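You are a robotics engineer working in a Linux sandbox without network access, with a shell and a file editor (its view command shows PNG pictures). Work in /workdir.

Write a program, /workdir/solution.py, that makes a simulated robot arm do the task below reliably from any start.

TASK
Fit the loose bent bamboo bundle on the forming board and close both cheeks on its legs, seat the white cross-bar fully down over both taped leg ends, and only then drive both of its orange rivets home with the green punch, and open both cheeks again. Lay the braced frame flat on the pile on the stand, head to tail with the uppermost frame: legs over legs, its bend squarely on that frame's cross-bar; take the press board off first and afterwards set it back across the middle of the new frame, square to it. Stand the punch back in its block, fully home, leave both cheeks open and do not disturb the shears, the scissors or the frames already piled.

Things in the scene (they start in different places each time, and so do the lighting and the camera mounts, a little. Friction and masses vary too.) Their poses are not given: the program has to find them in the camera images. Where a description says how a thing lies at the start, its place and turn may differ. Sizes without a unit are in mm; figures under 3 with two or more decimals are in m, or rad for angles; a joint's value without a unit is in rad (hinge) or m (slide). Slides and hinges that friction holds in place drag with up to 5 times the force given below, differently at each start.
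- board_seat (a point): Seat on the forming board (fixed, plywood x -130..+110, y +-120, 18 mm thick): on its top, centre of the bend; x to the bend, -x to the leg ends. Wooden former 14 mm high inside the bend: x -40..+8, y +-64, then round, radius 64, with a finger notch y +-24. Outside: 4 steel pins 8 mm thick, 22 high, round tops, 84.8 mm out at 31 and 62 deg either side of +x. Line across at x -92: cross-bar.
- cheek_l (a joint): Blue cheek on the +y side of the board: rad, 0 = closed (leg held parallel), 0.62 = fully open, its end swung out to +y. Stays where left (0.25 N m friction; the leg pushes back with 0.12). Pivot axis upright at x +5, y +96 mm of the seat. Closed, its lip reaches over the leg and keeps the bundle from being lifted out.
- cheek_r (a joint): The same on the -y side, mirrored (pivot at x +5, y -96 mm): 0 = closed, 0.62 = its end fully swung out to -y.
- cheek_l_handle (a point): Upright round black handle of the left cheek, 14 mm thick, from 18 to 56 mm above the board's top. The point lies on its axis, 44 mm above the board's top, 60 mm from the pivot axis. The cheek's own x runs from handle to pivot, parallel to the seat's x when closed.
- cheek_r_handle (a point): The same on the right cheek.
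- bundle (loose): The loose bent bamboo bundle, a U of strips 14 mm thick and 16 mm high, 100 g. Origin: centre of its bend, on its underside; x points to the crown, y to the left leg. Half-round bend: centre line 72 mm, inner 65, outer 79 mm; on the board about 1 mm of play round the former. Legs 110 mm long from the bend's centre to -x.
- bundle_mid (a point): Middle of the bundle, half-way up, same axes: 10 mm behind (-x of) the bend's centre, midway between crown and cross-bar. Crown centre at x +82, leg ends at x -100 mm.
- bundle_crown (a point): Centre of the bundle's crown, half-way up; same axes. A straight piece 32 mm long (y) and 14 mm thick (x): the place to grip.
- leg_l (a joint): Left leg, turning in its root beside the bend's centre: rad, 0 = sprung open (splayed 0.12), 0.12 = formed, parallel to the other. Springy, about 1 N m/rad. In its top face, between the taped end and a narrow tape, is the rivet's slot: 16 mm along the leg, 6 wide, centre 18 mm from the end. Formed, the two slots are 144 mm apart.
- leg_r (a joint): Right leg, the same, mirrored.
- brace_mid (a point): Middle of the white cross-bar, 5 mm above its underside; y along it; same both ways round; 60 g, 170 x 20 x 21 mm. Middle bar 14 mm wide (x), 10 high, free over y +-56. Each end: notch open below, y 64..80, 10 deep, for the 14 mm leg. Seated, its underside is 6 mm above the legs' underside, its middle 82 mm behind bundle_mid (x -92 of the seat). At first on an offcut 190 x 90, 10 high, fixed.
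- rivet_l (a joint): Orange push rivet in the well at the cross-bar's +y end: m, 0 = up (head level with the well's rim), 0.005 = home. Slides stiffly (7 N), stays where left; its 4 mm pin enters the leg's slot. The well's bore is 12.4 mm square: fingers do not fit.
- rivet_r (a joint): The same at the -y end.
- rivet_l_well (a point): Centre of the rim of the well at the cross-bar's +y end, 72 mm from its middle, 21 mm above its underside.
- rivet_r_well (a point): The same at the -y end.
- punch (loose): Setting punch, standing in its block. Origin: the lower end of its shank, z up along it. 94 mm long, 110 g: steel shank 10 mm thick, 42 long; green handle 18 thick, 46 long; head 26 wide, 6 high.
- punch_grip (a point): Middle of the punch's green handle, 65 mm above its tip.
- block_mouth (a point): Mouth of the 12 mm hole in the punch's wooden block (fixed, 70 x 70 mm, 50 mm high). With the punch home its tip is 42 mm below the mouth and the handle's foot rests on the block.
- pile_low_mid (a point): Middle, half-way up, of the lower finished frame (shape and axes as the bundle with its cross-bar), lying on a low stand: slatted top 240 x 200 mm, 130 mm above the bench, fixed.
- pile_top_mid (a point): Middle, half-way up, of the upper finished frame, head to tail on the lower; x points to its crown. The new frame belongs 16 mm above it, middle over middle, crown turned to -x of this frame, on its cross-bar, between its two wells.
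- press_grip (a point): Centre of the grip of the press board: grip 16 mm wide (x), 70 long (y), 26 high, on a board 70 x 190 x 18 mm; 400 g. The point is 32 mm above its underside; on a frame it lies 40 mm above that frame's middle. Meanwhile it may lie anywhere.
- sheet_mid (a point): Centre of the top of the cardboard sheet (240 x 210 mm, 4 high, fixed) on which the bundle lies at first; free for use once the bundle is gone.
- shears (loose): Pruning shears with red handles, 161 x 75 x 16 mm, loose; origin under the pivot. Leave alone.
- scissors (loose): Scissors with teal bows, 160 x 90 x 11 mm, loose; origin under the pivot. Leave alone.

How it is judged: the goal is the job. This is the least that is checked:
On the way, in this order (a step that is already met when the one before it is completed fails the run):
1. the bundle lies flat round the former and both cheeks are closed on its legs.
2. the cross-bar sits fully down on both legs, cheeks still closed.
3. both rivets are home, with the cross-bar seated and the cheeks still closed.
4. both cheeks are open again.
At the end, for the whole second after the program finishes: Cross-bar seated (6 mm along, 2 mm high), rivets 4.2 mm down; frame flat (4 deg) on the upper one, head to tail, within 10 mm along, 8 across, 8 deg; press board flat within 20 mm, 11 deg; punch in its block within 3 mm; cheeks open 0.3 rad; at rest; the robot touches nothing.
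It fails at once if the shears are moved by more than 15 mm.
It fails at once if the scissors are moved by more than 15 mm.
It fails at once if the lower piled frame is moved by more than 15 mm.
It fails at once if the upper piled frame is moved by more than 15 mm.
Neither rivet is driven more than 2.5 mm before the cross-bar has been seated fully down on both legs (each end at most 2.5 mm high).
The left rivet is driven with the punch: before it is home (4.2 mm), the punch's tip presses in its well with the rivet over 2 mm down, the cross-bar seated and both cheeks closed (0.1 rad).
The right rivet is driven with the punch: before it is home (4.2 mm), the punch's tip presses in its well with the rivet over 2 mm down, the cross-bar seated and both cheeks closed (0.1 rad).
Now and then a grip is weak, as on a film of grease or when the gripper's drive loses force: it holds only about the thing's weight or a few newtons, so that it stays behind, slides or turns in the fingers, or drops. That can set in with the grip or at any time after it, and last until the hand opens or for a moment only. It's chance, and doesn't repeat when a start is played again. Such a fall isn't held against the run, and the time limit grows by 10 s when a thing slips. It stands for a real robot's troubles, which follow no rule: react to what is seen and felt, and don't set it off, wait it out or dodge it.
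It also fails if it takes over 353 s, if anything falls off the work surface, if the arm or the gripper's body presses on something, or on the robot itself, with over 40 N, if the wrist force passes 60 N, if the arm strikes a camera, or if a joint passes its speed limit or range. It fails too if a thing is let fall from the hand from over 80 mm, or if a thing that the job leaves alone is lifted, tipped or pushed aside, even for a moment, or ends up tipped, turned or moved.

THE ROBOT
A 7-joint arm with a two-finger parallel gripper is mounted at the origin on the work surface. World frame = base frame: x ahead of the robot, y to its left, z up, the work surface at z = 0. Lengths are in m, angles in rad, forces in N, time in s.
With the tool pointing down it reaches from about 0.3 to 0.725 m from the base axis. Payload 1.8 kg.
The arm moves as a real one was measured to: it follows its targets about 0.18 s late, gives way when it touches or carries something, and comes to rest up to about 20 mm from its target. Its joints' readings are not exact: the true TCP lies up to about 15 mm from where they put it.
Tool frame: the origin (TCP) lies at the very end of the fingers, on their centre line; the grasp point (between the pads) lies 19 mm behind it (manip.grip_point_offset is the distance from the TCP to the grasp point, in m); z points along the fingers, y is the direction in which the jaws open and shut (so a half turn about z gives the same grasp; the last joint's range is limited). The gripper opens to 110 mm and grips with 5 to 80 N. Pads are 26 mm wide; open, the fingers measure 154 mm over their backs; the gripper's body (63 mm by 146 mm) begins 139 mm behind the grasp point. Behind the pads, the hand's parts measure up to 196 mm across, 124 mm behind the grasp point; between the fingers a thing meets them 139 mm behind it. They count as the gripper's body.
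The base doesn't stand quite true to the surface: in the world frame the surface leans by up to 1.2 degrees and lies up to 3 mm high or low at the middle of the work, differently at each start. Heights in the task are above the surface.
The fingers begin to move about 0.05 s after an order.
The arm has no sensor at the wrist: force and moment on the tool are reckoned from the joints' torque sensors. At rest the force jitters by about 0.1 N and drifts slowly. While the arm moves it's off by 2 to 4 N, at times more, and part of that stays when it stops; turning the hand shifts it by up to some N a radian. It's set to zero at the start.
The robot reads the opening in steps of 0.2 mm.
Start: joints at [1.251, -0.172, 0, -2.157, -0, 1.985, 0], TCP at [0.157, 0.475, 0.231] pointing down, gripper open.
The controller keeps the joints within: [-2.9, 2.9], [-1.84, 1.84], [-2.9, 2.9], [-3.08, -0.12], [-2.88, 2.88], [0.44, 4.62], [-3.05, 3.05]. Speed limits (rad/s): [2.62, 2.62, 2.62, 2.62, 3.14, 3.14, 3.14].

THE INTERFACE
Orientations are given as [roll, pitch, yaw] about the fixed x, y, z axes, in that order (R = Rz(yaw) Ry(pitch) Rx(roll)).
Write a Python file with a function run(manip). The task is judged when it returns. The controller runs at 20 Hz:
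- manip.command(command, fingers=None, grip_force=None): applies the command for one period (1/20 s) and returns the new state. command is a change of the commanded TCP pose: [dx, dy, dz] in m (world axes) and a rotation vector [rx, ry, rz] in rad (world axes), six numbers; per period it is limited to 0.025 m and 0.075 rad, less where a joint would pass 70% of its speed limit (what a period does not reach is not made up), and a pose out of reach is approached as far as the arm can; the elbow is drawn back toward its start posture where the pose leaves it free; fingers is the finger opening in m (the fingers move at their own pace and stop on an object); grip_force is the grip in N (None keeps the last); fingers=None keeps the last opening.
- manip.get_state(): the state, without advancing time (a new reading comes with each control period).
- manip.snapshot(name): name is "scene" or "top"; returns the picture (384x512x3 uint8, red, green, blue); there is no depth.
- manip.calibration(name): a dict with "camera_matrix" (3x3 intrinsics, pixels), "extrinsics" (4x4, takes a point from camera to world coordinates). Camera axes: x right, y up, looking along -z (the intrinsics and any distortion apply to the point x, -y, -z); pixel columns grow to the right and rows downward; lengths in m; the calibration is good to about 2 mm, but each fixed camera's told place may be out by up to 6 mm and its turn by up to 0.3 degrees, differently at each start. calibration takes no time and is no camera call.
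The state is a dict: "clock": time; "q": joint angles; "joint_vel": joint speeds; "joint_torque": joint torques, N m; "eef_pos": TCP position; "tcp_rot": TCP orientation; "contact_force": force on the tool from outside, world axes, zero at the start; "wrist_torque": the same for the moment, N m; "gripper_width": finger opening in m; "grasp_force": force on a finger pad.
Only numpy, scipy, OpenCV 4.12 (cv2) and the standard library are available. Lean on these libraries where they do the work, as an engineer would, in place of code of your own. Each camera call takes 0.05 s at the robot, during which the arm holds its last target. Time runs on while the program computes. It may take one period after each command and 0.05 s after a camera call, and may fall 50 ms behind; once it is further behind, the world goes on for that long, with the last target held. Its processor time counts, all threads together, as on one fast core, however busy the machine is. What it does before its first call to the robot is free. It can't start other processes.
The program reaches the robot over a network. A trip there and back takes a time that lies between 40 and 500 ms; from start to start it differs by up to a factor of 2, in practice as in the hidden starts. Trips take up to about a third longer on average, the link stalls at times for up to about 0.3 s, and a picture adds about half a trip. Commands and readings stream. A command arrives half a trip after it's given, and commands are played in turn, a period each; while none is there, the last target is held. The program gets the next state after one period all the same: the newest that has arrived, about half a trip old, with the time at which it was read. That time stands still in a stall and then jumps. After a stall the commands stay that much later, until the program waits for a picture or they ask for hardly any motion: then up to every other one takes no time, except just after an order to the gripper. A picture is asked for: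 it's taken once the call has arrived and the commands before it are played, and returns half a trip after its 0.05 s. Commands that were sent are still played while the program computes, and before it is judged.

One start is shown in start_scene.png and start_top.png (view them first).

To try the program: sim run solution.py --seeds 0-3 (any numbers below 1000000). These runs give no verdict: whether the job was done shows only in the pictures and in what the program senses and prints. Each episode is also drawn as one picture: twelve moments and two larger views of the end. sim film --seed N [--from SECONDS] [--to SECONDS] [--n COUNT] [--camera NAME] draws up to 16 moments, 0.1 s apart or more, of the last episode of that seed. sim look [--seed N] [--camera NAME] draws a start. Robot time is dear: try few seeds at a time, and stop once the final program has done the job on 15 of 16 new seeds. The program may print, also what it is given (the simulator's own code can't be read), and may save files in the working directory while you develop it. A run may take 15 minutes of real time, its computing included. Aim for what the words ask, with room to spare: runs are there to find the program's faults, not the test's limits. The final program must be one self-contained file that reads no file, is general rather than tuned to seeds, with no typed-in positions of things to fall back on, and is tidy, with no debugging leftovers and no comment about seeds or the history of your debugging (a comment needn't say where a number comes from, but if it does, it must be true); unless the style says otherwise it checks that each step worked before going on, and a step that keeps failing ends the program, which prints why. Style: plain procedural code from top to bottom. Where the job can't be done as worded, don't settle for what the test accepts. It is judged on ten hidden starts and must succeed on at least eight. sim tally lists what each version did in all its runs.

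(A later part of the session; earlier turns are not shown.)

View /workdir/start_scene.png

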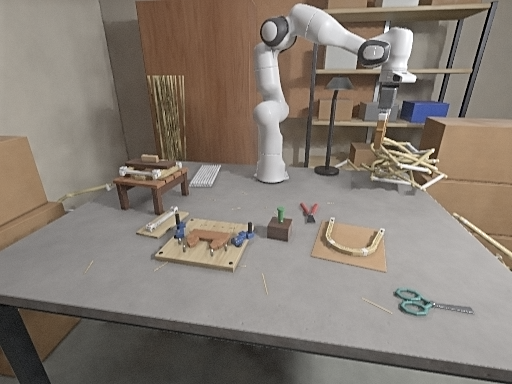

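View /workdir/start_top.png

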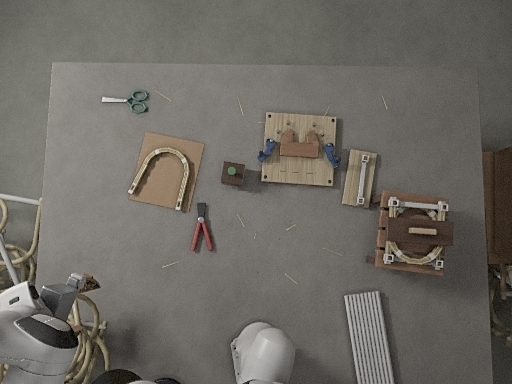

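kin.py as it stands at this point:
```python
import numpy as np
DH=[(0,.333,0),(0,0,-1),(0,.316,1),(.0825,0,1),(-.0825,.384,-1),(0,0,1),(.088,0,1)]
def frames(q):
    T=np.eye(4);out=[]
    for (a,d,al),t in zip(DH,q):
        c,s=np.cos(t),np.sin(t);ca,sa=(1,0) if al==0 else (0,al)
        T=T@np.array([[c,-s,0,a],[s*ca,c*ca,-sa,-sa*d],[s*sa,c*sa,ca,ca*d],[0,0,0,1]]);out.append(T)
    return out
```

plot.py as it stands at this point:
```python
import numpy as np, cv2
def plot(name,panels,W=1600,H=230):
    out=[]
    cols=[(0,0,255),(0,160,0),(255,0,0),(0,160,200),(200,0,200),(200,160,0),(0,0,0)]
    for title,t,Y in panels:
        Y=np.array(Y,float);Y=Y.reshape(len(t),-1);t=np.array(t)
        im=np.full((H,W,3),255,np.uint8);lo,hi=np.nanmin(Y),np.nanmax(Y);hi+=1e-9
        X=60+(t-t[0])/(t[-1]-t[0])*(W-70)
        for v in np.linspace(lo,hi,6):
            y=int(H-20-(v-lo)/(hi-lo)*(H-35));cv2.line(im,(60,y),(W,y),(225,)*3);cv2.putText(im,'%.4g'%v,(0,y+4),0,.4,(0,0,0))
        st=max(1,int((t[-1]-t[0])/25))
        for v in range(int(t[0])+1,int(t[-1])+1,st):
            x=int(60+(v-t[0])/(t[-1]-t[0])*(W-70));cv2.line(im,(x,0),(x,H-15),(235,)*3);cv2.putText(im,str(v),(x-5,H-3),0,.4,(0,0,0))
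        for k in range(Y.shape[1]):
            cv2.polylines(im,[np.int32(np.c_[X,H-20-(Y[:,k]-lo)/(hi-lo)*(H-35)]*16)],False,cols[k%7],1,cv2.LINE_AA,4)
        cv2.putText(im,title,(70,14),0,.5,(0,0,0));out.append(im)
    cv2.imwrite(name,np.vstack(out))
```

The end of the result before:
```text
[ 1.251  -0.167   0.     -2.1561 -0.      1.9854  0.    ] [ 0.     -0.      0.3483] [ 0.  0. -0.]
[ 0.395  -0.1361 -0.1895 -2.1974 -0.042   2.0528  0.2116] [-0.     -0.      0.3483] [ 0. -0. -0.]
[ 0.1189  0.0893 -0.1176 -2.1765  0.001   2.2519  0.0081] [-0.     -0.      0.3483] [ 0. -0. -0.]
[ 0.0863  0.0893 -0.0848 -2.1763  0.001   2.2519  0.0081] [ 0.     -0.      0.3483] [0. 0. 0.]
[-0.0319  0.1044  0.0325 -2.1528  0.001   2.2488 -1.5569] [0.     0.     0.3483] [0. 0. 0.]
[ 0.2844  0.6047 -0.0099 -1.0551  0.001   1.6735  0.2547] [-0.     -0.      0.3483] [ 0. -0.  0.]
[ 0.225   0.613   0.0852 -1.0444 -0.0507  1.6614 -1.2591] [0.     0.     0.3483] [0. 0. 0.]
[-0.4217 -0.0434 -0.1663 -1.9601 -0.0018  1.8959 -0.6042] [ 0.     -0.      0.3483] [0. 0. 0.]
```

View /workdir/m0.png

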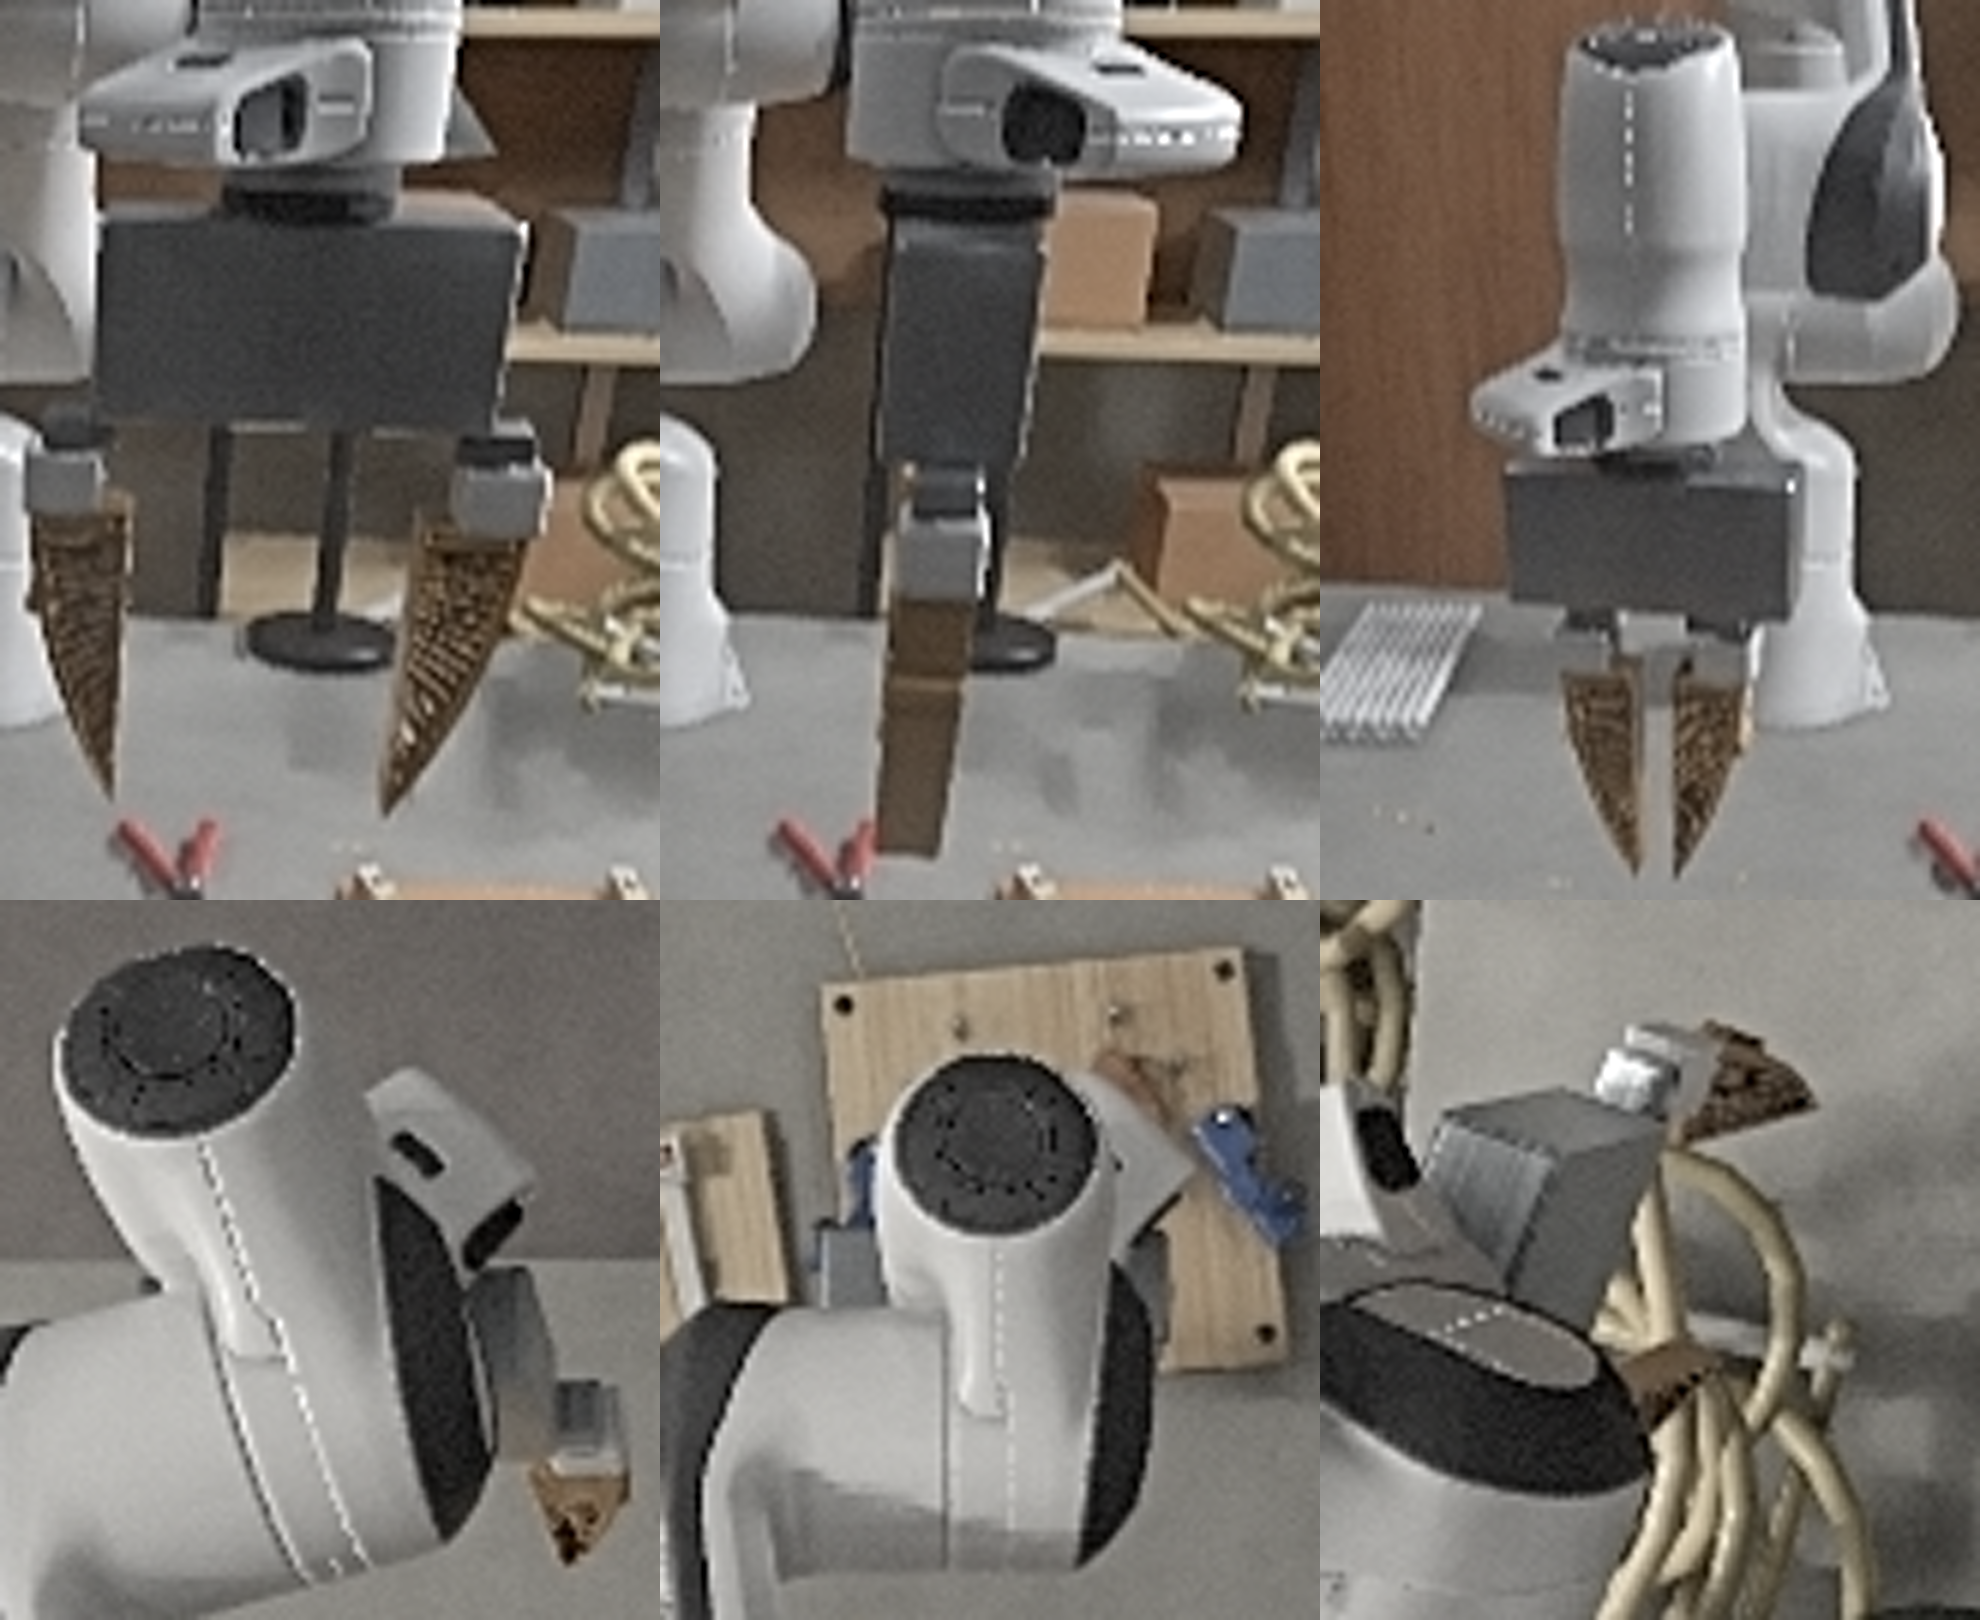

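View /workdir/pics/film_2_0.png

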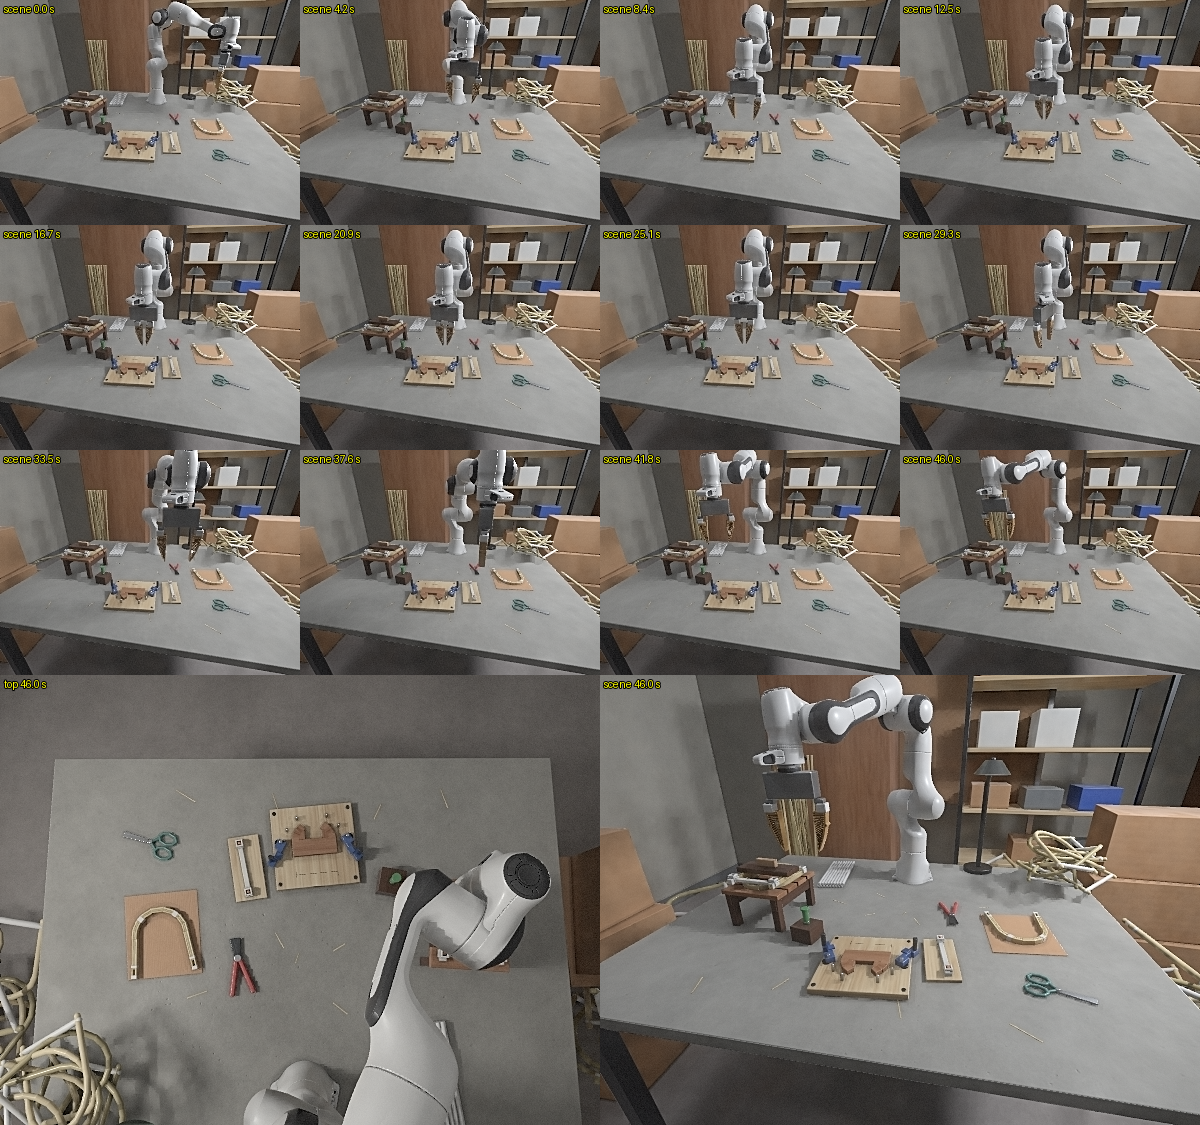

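```bash
cd /workdir; cat > ex.py <<'E'
import numpy as np, cv2, pickle, time
from scipy.spatial.transform import Rotation as Ro
log=[];shots=[];P=[];M=[]
def init(manip):
    M[:]=[manip];s=manip.get_state();log.clear();shots.clear()
    P[:]=[s['eef_pos'].copy(), Ro.from_euler('xyz',s['tcp_rot'])]
def step(p,R,f=None):
    s=M[0].command(np.r_[p-P[0],(R*P[1].inv()).as_rotvec()],fingers=f)
    P[0]=p.copy();P[1]=R
    log.append((p.copy(),R.as_rotvec(),s)); return s
def go(p,yaw,T,f=None,tilt=(0,0,0)):
    p=np.array(p,float);R=Ro.from_rotvec(tilt)*Ro.from_euler('xyz',[np.pi,0,yaw]);p0,R0=P
    n=int(T*20);rv=(R*R0.inv()).as_rotvec()
    for i in range(1,n+1):
        u=i/n;u=u*u*(3-2*u)
        step(p0+(p-p0)*u,Ro.from_rotvec(rv*u)*R0,f)
def hold(n,f=None):
    for i in range(n): step(P[0],P[1],f)
def shot():
    a=M[0].snapshot('scene');b=M[0].snapshot('top');hold(1)
    shots.append((a,b,log[-1][2],len(log)))
def save(n):
    c={n:M[0].calibration(n) for n in('scene','top')}
    pickle.dump((log,shots,c),open('d/%s_%d.pk'%(n,int(c['top']['camera_matrix'][0,0]*1000)),'wb'))
E
(cat ex.py; cat <<'E'
def run(manip):
    init(manip);shot()
    go([.38,-0.08,.25],1.0,3,0.0);go([.38,-0.08,.10],1.0,1.5,0.0);hold(20)
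    p0,R0=P
    w=np.array([1.0,1.37,1.71,0.83,1.21,1.53])
    for i in range(440):
        t=i/20;a=np.sin(w*t)*min(1,t/2,(22-t)/2)
        step(p0+a[:3]*.025,Ro.from_rotvec(a[3:]*.07)*R0)
    go([.38,-0.08,.03],1.0,1);hold(10);f0=log[-1][2]['contact_force']
    for i in range(200):
        s=step(P[0]-[0,0,.0006],P[1])
        if s['contact_force'][2]-f0[2]>25: break
    hold(20)
    p0,R0=P
    for i in range(160):
        t=i/20
        step(p0+[.012*np.sin(t*np.pi/2)*(t<4),.012*np.sin(t*np.pi/2)*(t>=4),0],R0)
    go([.38,-0.08,.05],1.0,4);hold(10)
    save('e2')
E
) > e2.py; sim run e2.py --seeds 0; sim run e2.py --seeds 2; ls d/*.pk
```

```text
seed 0: ran (48.69 s)
  peaks (forces smoothed over 0.04 s; joint_speed as a share of its limit): {'wrist_N': 32.37, 'joint_speed': 0.2}
seed 0 drawn, picture: /workdir/pics/film_3_0.png
1 run
seed 2: ran (49.29 s)
  peaks (forces smoothed over 0.04 s; joint_speed as a share of its limit): {'wrist_N': 36.8, 'joint_speed': 0.2}
seed 2 drawn, picture: /workdir/pics/film_4_2.png
1 run
d/e1.pk
d/e2_380673.pk
```

```bash
cd /workdir; sed -i "s/int(c\['top'\]\['camera_matrix'\]\[0,0\]\*1000)/int(c['top']['extrinsics'][0,3]*1e5)/" ex.py
cat >> kin.py <<'E'
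from scipy.spatial.transform import Rotation as Ro
def fk(q):
    F=frames(q);T=F[6].copy();T[:3,3]+=T[:3,2]*.3483
    Z=np.array([f[:3,2] for f in F]);O=np.array([f[:3,3] for f in F])
    return T,np.vstack([np.cross(Z,T[:3,3]-O).T,Z.T])
Q0=np.array([1.251,-.172,0,-2.157,0,1.985,0])
def emu(log,k=0.02,q=None):
    q=np.array([1.251,-0.167,0,-2.1561,0,1.9854,0]) if q is None else q.copy();out=[]
    for p,rv,s in log:
        for it in range(3):
            T,J=fk(q);e=np.r_[p-T[:3,3],(Ro.from_rotvec(rv)*Ro.from_matrix(T[:3,:3]).inv()).as_rotvec()]
            Jp=np.linalg.pinv(J);q=q+Jp@e
            if it==0:q=q+k*(np.eye(7)-Jp@J)@(Q0-q)
        out.append(q)
    return np.array(out)
E
cat > a3.py <<'E'
import pickle,numpy as np,cv2
from kin import *
from plot import plot
log,shots,cal=pickle.load(open('d/e1.pk','rb'))
g=lambda k:np.array([l[2][k] for l in log]);q=g('q');t=np.arange(len(log))*.05
P=[]
for k in (.01,.015,.02,.025,.03):
    qt=emu(log,k);P.append(qt[:,2])
plot('pl2.png',[('q3',t,np.c_[q[:,2],np.array(P).T])],H=500)
log,shots,cal=pickle.load(open('d/e2_380673.pk','rb'));print(cal)
q=g('q');t=np.arange(len(log))*.05;qt=emu(log,.02)
c=np.array([l[0] for l in log])
d=4
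plot('pl.png',[('e%d'%j,t[90:-d],np.clip(np.c_[(qt[90:-d,j]-q[90+d:,j]),g('joint_vel')[90+d:,j]*.1]*1e3,-60,60)) for j in range(7)]+[('F',t[90:],g('contact_force')[90:]),('err',t[90:],(g('eef_pos')-c)[90:]*1e3)],H=200)
E
python3 a3.py
```

View /workdir/pl.png

View /workdir/pl2.png

```text
{'scene': {'camera_matrix': array([[272.57497313,   0.        , 255.48622304],
       [  0.        , 272.57497313, 194.10757787],
       [  0.        ,   0.        ,   1.        ]]), 'extrinsics': array([[-0.18071166, -0.40680559,  0.89546218,  1.35196163],
       [ 0.98349771, -0.06669583,  0.16817825,  0.1711698 ],
       [-0.00869226,  0.91107677,  0.41214507,  0.50881621],
       [ 0.        ,  0.        ,  0.        ,  1.        ]])}, 'top': {'camera_matrix': array([[380.67349182,   0.        , 252.636629  ],
       [  0.        , 380.67349182, 191.32826986],
       [  0.        ,   0.        ,   1.        ]]), 'extrinsics': array([[ 0.01442093,  0.9893278 , -0.14499151,  0.33552756],
       [-0.99980962,  0.01617344,  0.01091548,  0.0264709 ],
       [ 0.013144  ,  0.14480649,  0.98937269,  1.28866582],
       [ 0.        ,  0.        ,  0.        ,  1.        ]])}}
```

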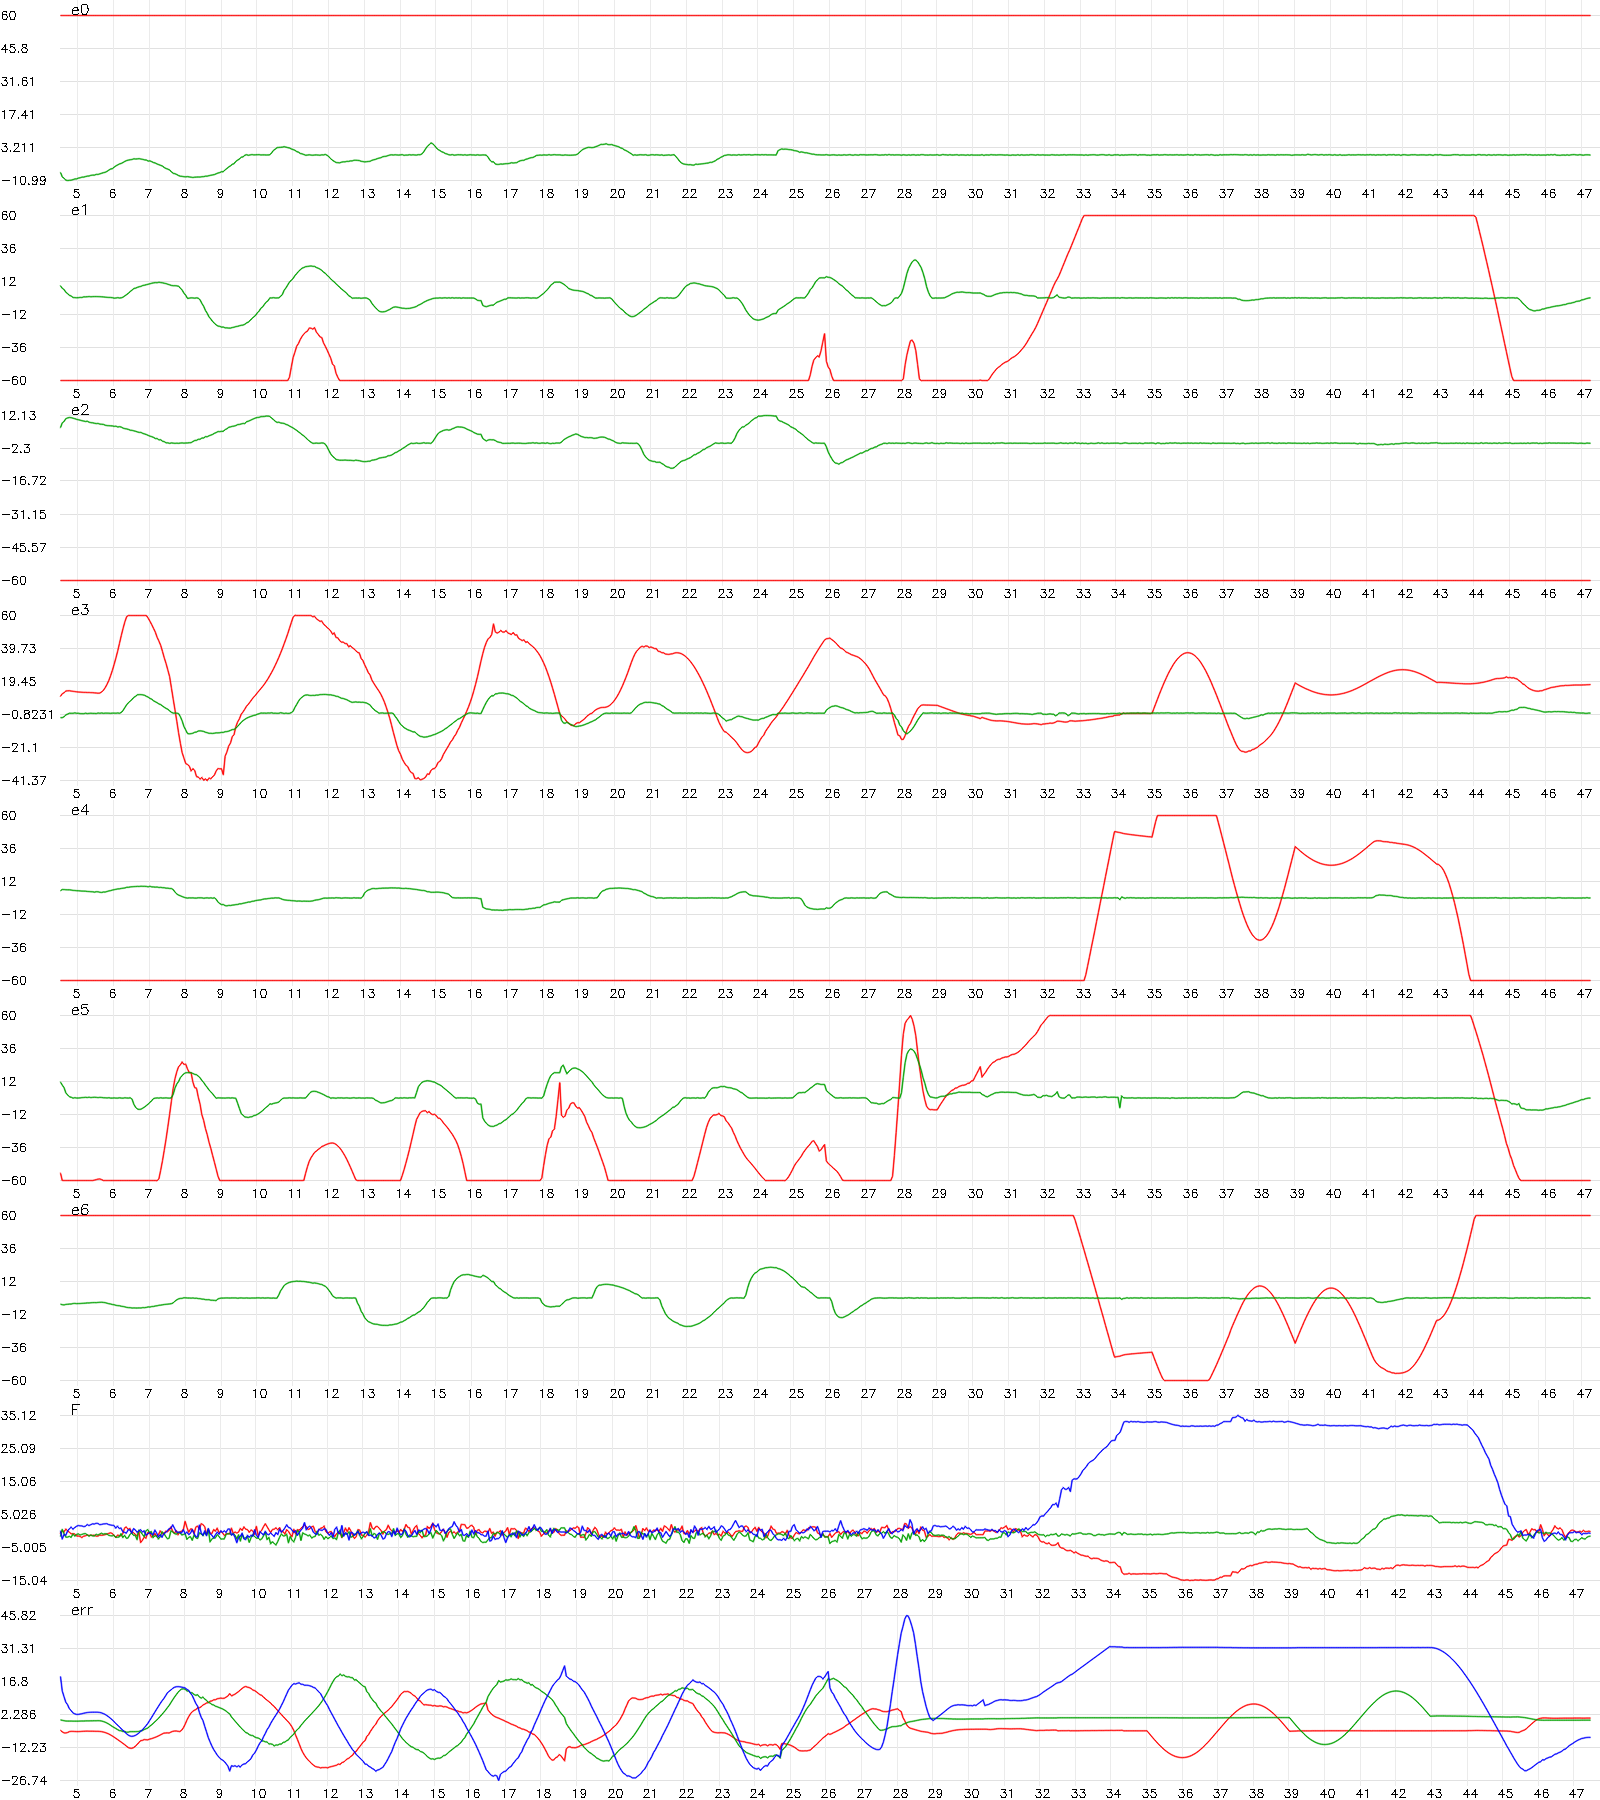

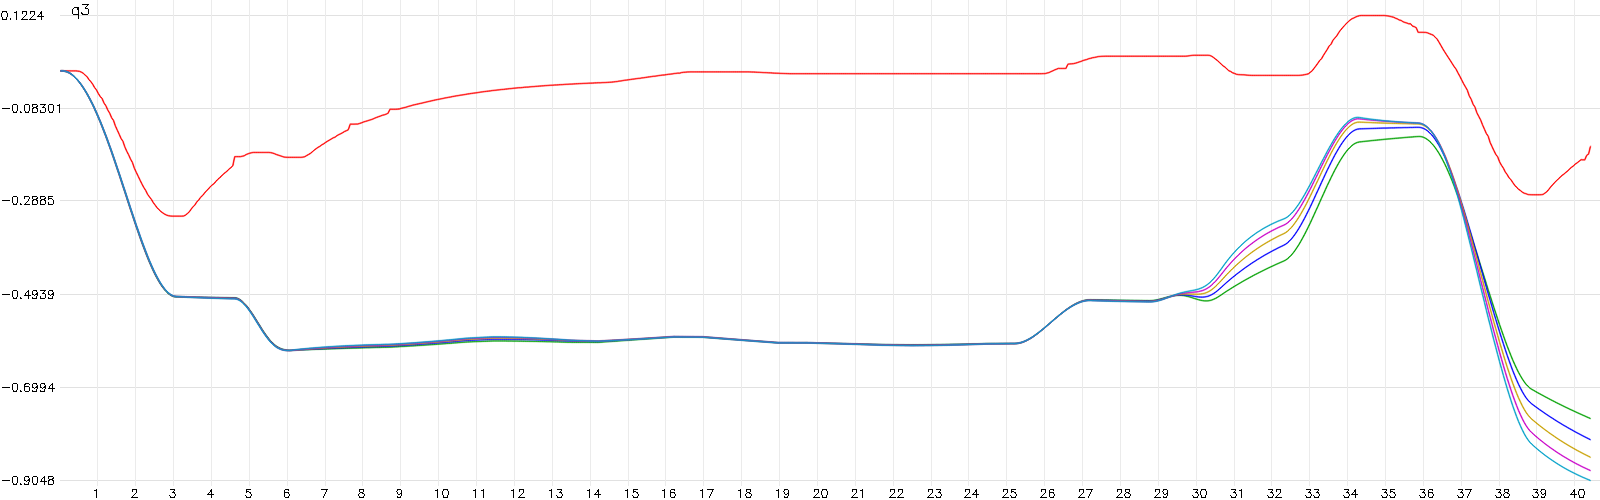

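```bash
cd /workdir; sed -i 's/def emu(log,k=0.02,q=None)/def emu(log,k=0.02,q=None,W=1)/; s/@(Q0-q)/@(W*(Q0-q))/' kin.py
cat > a3.py <<'E'
import pickle,numpy as np,cv2
from kin import *
from plot import plot
PP=[]
for f in('e1','e2_380673'):
  log,shots,cal=pickle.load(open(f'd/{f}.pk','rb'))
  g=lambda k:np.array([l[2][k] for l in log]);q=g('q');t=np.arange(len(log))*.05
  P=[]
  for k,W in ((.05,[0,1,1,1,1,1,0]),(.05,[0,0,1,0,0,0,0]),(.025,[0,1,1,1,1,1,0]),(.04,[0,0,1,0,1,0,0])):
    qt=emu(log,k,W=np.array(W));P.append(qt[:,2])
  PP.append(('q3',t,np.c_[q[:,2],np.array(P).T]))
plot('pl2.png',PP,H=500)
E
python3 a3.py
```

View /workdir/pl2.png

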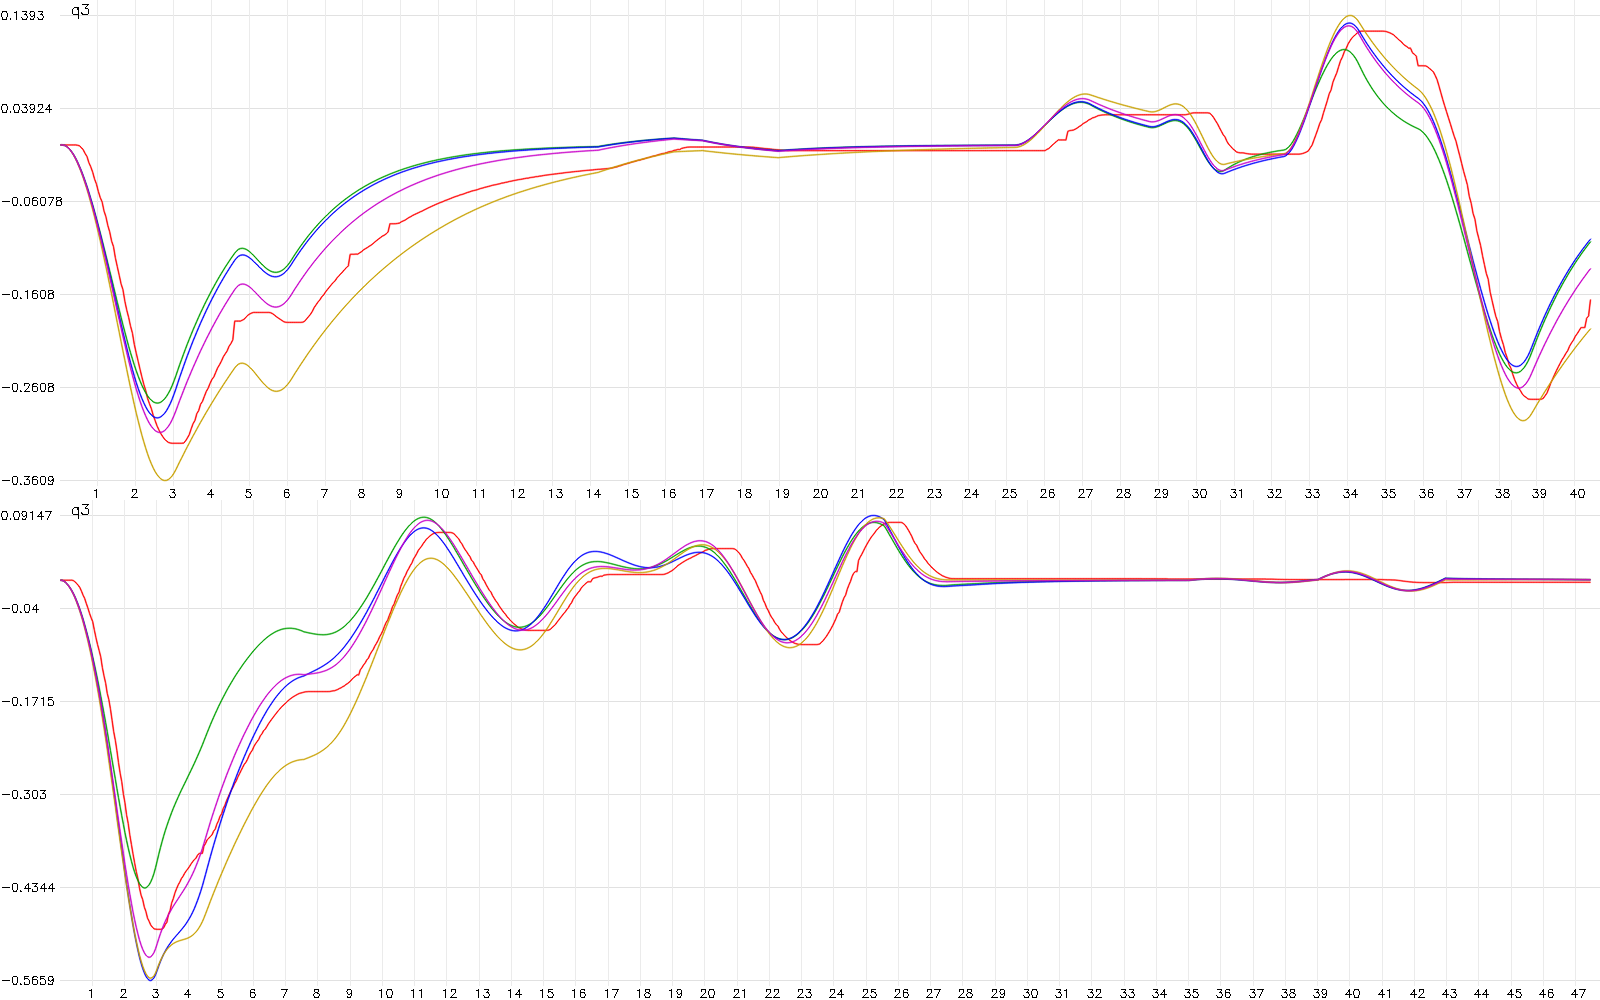

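```bash
cd /workdir; cat > a4.py <<'E'
import pickle,numpy as np,cv2
from kin import *
from plot import plot
from scipy.optimize import least_squares
np.set_printoptions(precision=3,suppress=True,linewidth=150)
log,shots,cal=pickle.load(open('d/e2_380673.pk','rb'))
g=lambda k:np.array([l[2][k] for l in log]);q=g('q');v=g('joint_vel');t=np.arange(len(log))*.05
ck=g('clock');tt=ck-np.median((ck-t)[200:500])
W=np.c_[g('contact_force'),g('wrist_torque')];W-=np.median(W[200:500],0)
I=np.arange(210,len(t))
JT=[fk(x) for x in q];J=np.array([j for _,j in JT]);Z=np.array([T[:3,2] for T,_ in JT])
te=np.einsum('nij,ni->nj',J,W)*(W[:,2:3]>4)
for k,Wt in ((.04,[0,1,1,1,1,1,0]),(.04,[0,0,1,0,1,0,0]),(.05,[0,0,1,0,0,0,0])):
  qt=emu(log,k,W=np.array(Wt))
  def tq(x):
    Kq=x[:7];e=np.array([np.interp(tt-x[9],t,qt[:,j]) for j in range(7)]).T-q
    Jf=J.copy();Jf[:,:3]+=np.cross(J[:,3:],-x[10]*Z[:,:,None],axis=1)
    K=np.einsum('nij,i,nik->njk',Jf,np.repeat(x[7:9],3),Jf)+np.diag(Kq)
    return np.einsum('njk,nk->nj',K,e-x[11]*v)+te-x[19:26]-x[26:33]*v
  def res(x):
    T=tq(x);f=x[12:19];mv=abs(v)>.012
    r=np.where(mv,T-f*np.sign(v),T-np.clip(T,-f,f))
    return np.r_[(r[I]/x[:7]**.5*5).ravel(),(x[:7]-[40,30,50,25,35,25,10])*.003]
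  x0=np.r_[40,30,50,25,35,25,10,400,15,.2,.24,.05,np.ones(7),np.zeros(14)]
  r=least_squares(res,x0,loss='soft_l1',f_scale=.1,x_scale='jac',max_nfev=60);x=r.x
  print(r.cost,x[:7],x[7:12],'\n',x[12:19],x[19:26],x[26:33])
  if k==.04 and Wt[1]: T=tq(x);plot('pl.png',[('j%d'%j,t[I],np.c_[T[I,j],np.sign(v[I,j])*(abs(v[I,j])>.012)*x[12+j]]) for j in range(7)],H=200)
E
python3 a4.py
```

View /workdir/pl.png

```text
24.36556433891631 [44.152 29.018 40.699 76.748 55.322 54.68   1.673] [125.641   0.543   0.381   0.194  -0.157] 
 [0.86  0.824 0.785 1.767 1.005 1.632 0.049] [-0.098 -0.381  0.079 -0.291 -0.211  0.165  0.015] [ 3.516  8.172  6.97  15.959  8.559  9.924  0.355]
24.696898416554852 [46.621 27.83  37.626 75.943 56.365 56.102  2.235] [138.393   1.555   0.382   0.103  -0.044] 
 [0.822 0.741 0.738 1.791 0.998 1.731 0.075] [-0.111 -0.405  0.058 -0.18  -0.261  0.215  0.024] [-4.742  3.427 -1.822  4.656  4.601  4.059  0.229]
26.089133839121775 [25.185 29.775 30.067 83.696 42.147 53.857  1.375] [116.542   0.247   0.387   0.267  -0.295] 
 [0.889 0.878 0.844 1.838 1.006 1.595 0.04 ] [-0.055 -0.389  0.081 -0.356 -0.139  0.15   0.011] [ 2.082 13.903 12.105 29.984  6.571 16.51   0.438]
/workdir/a4.py:23: RuntimeWarning: invalid value encountered in sqrt
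  return np.r_[(r[I]/x[:7]**.5*5).ravel(),(x[:7]-[40,30,50,25,35,25,10])*.003]
```

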